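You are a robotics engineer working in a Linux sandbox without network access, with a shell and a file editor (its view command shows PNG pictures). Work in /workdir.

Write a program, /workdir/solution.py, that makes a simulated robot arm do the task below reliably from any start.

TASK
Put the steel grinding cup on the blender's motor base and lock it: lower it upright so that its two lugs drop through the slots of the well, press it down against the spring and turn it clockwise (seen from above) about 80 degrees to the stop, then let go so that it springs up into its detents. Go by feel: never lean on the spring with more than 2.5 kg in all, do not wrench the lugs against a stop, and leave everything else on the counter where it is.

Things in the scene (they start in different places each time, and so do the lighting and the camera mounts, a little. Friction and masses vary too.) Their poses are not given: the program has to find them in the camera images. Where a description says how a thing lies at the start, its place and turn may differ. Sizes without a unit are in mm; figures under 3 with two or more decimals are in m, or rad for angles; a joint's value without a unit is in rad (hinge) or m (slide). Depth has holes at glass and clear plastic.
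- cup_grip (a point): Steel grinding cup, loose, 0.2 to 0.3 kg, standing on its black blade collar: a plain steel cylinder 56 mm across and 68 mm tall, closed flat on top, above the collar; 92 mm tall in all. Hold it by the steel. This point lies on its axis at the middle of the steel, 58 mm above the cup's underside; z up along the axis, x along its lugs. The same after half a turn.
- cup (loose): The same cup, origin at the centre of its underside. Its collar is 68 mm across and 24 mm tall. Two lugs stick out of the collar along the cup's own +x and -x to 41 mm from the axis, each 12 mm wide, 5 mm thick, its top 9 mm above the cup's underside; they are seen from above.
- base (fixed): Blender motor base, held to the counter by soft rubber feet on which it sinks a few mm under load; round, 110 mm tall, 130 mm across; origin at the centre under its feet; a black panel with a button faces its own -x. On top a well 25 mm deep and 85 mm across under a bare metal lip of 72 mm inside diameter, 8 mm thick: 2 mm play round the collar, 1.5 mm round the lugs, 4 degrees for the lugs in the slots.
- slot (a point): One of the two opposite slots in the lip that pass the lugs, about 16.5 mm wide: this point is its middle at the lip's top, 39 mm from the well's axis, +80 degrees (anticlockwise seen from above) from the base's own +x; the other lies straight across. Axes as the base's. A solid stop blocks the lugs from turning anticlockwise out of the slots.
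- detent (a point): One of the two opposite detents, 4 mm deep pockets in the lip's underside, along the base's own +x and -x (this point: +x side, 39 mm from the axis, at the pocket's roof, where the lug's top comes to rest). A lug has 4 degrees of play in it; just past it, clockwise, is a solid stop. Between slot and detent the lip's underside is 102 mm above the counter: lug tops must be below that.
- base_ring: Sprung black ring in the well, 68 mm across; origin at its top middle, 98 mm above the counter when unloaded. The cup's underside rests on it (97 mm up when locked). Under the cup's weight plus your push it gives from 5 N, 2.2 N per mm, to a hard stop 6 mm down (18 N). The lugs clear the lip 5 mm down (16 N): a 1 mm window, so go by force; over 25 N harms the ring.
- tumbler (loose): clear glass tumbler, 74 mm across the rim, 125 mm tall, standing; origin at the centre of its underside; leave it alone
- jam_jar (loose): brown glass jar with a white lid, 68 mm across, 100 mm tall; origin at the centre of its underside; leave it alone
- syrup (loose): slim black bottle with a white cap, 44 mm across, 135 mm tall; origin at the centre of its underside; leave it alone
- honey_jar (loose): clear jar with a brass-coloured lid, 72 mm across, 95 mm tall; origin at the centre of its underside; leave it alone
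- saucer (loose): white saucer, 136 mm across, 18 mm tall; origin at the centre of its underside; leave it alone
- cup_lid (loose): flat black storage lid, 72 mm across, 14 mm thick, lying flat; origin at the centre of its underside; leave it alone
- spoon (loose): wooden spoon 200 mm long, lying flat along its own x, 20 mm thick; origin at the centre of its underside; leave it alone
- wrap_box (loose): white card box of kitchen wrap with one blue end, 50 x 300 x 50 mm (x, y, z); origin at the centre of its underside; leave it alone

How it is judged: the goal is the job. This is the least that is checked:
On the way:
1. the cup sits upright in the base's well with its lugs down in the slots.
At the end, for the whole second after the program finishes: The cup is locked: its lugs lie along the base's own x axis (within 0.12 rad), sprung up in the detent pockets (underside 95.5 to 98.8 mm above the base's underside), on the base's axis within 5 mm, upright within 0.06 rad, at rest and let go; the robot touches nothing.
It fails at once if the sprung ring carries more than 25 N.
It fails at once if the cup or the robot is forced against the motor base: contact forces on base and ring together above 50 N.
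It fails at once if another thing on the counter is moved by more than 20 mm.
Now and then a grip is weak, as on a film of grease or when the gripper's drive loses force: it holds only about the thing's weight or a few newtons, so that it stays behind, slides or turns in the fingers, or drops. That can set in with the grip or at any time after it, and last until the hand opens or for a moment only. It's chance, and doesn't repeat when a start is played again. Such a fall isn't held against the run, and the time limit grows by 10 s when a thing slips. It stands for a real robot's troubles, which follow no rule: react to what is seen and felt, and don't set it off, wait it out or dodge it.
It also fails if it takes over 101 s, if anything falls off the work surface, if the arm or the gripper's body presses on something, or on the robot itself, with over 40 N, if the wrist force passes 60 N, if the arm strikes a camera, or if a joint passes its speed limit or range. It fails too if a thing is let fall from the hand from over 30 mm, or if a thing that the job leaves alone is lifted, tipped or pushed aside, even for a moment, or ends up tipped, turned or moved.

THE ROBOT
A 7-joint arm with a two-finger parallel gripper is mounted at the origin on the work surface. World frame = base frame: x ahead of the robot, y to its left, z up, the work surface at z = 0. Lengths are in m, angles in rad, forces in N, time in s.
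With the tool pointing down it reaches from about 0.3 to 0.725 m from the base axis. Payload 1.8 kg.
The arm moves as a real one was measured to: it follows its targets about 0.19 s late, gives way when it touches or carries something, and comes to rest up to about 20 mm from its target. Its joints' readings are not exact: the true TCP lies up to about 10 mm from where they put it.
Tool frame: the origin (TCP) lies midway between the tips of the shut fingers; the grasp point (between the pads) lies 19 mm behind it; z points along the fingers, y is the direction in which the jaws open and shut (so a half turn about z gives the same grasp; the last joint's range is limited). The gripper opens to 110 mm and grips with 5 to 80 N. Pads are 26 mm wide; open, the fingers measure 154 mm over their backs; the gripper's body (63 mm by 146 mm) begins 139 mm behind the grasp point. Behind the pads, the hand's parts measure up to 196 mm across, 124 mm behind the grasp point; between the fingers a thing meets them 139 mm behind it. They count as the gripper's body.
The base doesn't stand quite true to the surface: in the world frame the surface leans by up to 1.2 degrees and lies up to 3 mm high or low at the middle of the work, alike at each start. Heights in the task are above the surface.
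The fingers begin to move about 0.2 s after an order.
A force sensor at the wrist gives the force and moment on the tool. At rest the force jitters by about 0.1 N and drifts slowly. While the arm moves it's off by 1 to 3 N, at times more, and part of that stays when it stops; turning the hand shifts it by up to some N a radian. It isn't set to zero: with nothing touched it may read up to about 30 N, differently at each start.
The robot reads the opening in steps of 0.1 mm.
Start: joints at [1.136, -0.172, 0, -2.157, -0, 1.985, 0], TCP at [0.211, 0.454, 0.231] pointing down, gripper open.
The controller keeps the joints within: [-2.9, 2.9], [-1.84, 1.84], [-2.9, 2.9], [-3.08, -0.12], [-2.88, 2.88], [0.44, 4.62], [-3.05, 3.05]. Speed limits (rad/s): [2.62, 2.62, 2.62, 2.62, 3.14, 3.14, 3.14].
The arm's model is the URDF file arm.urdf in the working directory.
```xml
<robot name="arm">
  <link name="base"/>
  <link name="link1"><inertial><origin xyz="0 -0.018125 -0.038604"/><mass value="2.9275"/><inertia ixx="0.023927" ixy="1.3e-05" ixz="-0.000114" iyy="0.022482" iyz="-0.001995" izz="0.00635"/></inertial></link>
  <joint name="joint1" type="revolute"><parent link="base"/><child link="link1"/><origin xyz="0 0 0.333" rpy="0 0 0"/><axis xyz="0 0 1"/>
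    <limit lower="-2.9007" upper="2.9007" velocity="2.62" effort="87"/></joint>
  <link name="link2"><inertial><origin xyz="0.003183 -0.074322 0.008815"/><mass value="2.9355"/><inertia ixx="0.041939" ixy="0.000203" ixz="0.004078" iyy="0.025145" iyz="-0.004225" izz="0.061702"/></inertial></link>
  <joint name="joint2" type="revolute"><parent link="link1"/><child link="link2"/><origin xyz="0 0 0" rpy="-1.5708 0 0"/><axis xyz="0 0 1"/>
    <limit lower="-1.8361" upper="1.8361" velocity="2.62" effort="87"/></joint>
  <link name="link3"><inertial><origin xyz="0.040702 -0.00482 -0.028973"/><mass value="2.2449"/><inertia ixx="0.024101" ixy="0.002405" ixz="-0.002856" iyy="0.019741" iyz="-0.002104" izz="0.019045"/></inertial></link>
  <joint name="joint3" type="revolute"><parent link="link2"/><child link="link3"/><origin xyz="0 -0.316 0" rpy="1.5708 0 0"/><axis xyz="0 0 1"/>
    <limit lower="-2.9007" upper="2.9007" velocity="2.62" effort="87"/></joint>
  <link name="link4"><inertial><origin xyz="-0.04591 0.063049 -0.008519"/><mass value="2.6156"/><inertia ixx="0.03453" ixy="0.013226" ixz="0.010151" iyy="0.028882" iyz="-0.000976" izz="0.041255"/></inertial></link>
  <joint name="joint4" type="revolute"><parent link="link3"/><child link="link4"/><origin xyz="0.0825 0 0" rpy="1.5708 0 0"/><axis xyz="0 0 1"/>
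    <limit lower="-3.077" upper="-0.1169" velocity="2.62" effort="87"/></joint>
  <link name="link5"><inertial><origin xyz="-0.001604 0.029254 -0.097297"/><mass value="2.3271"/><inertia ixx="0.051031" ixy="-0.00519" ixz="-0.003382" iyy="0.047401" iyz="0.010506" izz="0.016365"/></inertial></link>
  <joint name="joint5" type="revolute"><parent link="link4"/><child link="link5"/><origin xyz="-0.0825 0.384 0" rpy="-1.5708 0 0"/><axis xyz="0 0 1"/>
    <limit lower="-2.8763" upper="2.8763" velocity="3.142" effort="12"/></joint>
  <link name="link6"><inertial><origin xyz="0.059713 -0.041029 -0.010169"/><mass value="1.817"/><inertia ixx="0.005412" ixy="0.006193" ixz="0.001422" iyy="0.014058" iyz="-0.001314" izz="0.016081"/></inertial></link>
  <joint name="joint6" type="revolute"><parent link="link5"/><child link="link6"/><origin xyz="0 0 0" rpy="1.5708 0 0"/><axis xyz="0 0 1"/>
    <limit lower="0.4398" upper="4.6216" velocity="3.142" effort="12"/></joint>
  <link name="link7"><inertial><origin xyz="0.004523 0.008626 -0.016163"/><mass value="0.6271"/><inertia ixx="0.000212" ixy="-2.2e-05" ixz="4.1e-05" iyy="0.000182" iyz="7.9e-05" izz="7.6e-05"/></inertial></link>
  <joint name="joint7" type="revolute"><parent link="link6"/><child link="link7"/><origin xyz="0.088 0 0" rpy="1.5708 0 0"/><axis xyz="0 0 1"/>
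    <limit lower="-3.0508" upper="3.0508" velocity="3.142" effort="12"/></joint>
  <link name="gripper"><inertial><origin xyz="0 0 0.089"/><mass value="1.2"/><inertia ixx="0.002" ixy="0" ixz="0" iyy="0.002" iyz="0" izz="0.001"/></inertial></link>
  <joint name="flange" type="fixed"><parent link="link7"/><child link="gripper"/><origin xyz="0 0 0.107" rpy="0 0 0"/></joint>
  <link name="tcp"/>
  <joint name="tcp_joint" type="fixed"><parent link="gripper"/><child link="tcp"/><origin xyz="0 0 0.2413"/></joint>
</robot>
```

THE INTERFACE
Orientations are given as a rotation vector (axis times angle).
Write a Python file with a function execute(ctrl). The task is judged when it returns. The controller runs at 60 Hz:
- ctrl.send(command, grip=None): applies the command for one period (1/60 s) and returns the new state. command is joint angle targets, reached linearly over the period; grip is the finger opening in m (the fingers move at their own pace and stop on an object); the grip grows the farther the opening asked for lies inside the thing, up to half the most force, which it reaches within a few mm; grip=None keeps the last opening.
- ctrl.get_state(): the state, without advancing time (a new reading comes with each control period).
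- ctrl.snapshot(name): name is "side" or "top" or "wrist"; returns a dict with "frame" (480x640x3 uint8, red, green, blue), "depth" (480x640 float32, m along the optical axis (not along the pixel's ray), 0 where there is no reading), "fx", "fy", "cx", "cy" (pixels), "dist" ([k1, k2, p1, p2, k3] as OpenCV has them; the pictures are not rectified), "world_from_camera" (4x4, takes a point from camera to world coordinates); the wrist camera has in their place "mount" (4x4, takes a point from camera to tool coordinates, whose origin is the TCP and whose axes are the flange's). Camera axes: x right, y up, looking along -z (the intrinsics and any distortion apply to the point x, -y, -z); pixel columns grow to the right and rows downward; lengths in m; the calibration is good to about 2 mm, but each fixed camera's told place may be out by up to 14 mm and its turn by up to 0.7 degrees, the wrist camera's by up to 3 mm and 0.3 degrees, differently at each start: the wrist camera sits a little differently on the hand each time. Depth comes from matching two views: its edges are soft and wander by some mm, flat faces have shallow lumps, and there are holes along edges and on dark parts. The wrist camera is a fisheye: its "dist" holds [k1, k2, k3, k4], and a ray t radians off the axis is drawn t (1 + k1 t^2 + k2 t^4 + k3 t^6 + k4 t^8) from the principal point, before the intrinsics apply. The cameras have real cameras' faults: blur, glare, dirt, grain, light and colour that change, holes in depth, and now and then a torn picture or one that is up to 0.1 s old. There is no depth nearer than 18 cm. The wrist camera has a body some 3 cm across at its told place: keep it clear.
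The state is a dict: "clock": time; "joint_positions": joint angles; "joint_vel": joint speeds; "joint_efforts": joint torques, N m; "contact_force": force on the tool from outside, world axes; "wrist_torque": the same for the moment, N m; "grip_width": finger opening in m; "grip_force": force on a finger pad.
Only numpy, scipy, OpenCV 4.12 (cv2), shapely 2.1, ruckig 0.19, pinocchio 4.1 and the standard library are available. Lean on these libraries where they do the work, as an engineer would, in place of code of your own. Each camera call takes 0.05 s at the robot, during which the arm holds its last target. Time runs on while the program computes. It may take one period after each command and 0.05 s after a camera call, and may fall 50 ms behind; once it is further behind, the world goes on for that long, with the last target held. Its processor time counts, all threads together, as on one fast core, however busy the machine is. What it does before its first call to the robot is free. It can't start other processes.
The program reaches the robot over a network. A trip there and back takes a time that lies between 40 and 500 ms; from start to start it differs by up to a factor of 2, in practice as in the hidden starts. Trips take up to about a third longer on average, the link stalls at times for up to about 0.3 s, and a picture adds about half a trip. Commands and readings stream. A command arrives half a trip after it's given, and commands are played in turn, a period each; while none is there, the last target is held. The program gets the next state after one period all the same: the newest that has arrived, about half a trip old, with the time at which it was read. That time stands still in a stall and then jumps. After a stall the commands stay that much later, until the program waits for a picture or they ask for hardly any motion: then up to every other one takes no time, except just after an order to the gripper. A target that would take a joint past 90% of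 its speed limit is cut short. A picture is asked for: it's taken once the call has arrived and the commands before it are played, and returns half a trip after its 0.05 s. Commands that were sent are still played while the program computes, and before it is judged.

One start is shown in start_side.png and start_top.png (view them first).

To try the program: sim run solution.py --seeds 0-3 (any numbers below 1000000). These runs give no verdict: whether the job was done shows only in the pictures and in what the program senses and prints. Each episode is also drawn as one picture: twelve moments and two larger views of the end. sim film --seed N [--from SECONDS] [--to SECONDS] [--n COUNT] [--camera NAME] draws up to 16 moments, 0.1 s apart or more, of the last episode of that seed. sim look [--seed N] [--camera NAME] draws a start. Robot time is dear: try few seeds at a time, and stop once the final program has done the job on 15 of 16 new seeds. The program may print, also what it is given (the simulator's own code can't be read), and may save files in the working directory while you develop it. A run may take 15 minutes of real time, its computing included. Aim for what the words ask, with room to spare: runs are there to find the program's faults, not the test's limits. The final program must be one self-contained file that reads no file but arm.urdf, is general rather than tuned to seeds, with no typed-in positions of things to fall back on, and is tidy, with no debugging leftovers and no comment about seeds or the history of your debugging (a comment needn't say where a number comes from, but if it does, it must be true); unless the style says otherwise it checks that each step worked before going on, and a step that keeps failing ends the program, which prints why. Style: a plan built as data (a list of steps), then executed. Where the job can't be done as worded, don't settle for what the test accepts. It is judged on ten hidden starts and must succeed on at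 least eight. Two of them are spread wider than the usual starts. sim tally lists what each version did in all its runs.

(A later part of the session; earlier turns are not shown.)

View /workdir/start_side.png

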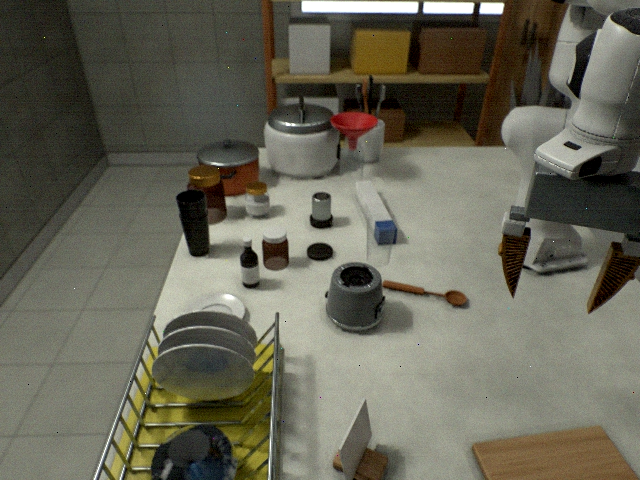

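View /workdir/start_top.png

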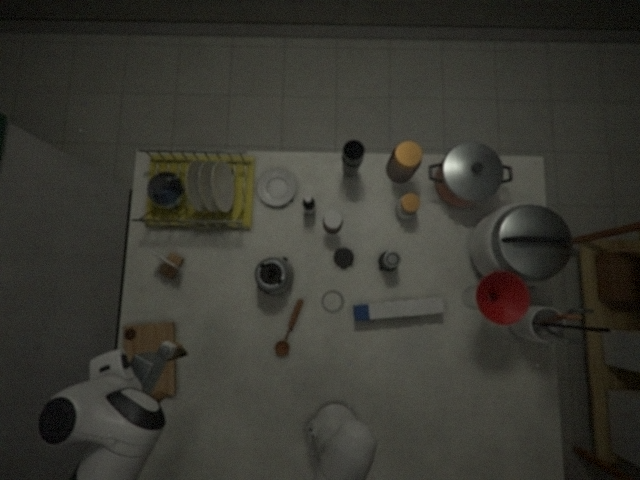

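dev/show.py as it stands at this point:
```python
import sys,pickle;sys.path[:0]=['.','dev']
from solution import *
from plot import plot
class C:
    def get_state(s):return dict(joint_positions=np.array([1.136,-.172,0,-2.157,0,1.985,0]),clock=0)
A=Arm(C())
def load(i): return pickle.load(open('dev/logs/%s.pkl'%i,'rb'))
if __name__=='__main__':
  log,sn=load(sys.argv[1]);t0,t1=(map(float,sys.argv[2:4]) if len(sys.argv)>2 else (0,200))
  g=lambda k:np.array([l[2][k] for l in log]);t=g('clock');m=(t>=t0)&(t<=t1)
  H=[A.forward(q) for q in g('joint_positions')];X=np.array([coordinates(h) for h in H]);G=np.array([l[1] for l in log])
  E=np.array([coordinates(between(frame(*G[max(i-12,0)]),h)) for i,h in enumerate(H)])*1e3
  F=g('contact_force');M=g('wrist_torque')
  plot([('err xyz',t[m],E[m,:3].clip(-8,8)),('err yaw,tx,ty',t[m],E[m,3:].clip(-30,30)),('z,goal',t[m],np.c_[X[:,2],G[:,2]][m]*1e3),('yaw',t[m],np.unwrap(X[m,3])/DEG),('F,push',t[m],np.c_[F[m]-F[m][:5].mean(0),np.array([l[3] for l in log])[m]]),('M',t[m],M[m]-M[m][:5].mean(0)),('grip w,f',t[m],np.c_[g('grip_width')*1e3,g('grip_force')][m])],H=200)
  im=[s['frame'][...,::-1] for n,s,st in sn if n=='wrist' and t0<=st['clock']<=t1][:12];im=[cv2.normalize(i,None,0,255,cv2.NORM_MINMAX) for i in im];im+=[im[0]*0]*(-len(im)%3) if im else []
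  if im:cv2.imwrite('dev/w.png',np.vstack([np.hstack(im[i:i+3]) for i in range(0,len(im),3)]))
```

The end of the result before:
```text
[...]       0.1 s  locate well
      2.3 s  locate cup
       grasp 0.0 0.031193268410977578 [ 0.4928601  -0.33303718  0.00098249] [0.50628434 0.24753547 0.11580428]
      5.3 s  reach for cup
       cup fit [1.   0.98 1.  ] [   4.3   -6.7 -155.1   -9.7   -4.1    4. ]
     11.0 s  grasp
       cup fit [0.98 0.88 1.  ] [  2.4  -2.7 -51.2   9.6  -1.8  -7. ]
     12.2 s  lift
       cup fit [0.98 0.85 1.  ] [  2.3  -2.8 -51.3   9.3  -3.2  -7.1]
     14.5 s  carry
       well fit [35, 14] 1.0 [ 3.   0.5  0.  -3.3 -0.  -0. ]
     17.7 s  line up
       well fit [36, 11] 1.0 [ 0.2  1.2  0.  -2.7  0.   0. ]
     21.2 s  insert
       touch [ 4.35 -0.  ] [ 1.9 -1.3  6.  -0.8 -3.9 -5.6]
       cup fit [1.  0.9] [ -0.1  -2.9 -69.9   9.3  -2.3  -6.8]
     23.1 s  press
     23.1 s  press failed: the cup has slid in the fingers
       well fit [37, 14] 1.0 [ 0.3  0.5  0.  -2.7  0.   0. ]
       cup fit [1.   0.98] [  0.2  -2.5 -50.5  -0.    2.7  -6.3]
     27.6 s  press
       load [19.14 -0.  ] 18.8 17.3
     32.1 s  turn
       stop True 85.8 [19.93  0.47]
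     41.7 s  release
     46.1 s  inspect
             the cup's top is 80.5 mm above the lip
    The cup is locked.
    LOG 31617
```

```bash
cd /workdir && python3 dev/show.py 19071 18 68; cp dev/v.png dev/v2.png; python3 dev/show.py 31617 2 22; python3 dev/id4.py 31617 19071 6636 56553 81497 60442 | tail -7
```

View /workdir/dev/v.png

View /workdir/dev/v2.png

```text
1 1332 515 [ 0.967  0.337  0.046 -0.518] 0.13
2 2380 1592 [ 1.17   0.017  0.036 -0.376] 0.241
3 205 141 [ 0.561 22.441  0.069  0.122] 0.292
4 2332 1389 [ 0.913  0.081  0.036 -0.002] 0.181
5 166 120 [ 0.665  3.259  0.114 -0.126] 0.284
6 2294 1613 [ 0.689  0.532  0.023 -0.172] 0.168
7 1566 573 [ 0.538 -0.032  0.044 -0.039] 0.128
```

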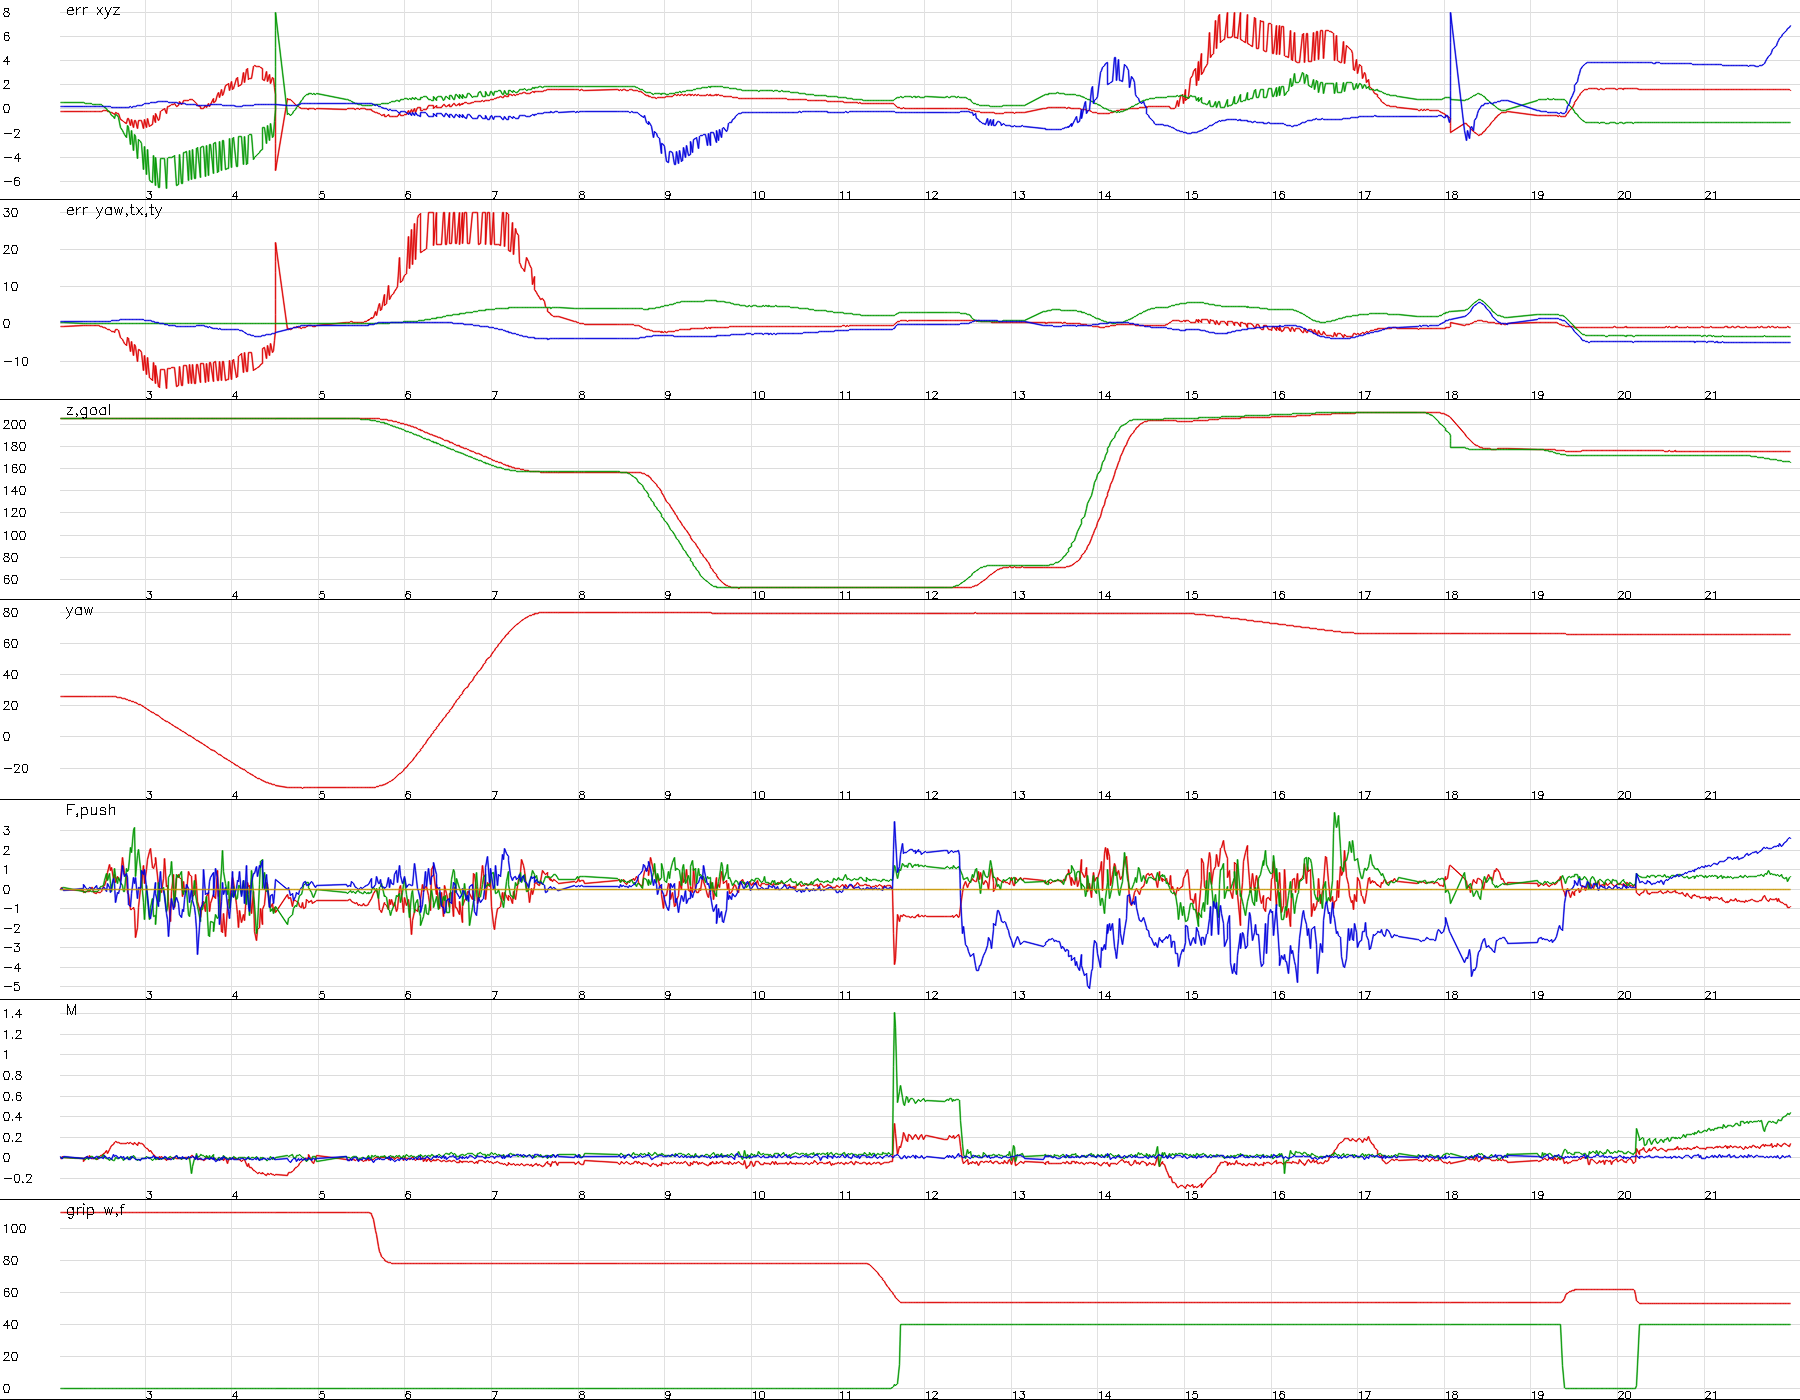

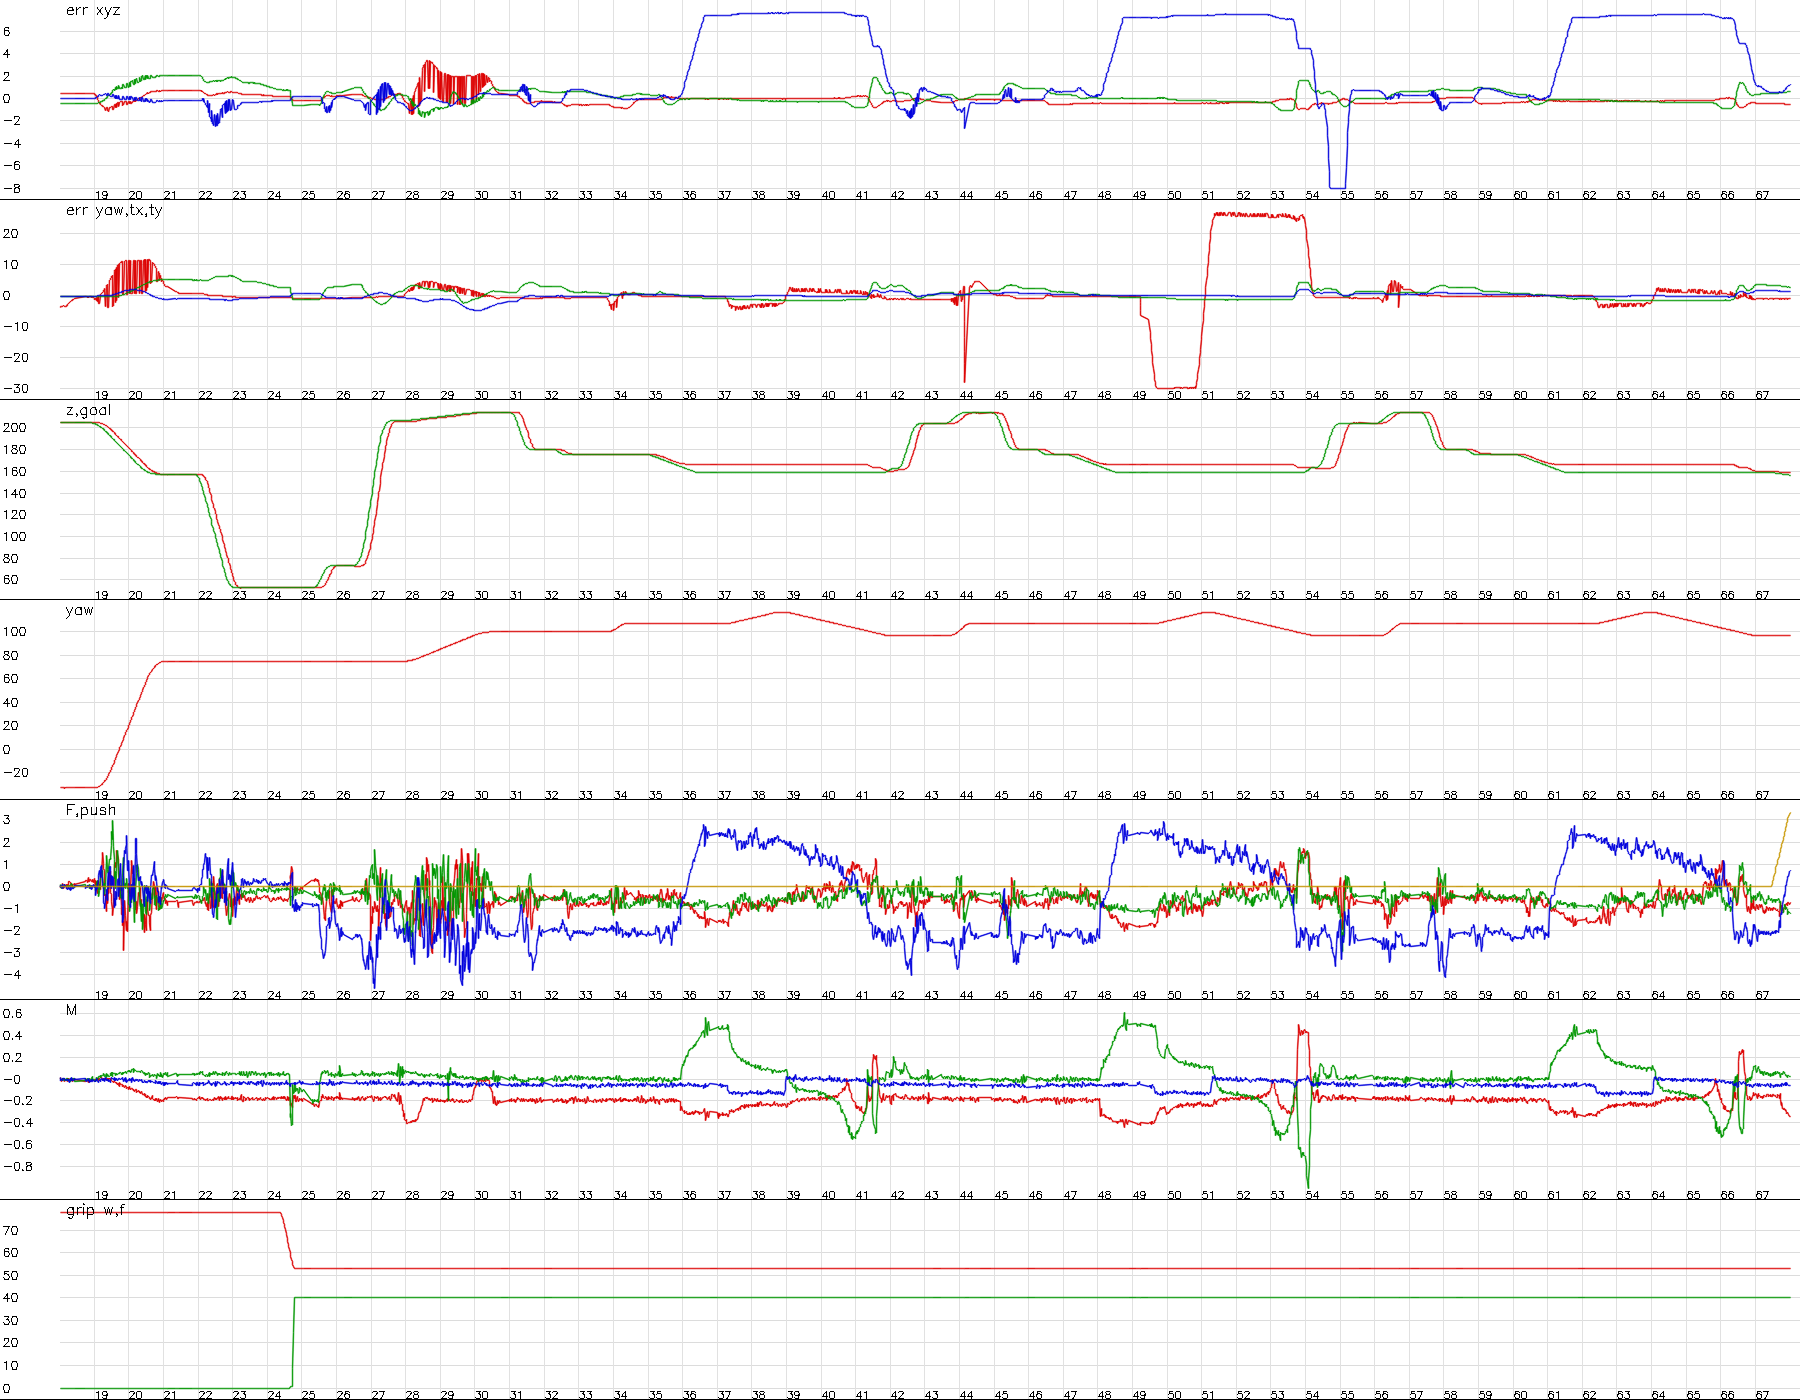

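```bash
cd /workdir && python3 dev/show.py 19071 9.5 19
```

View /workdir/dev/v.png

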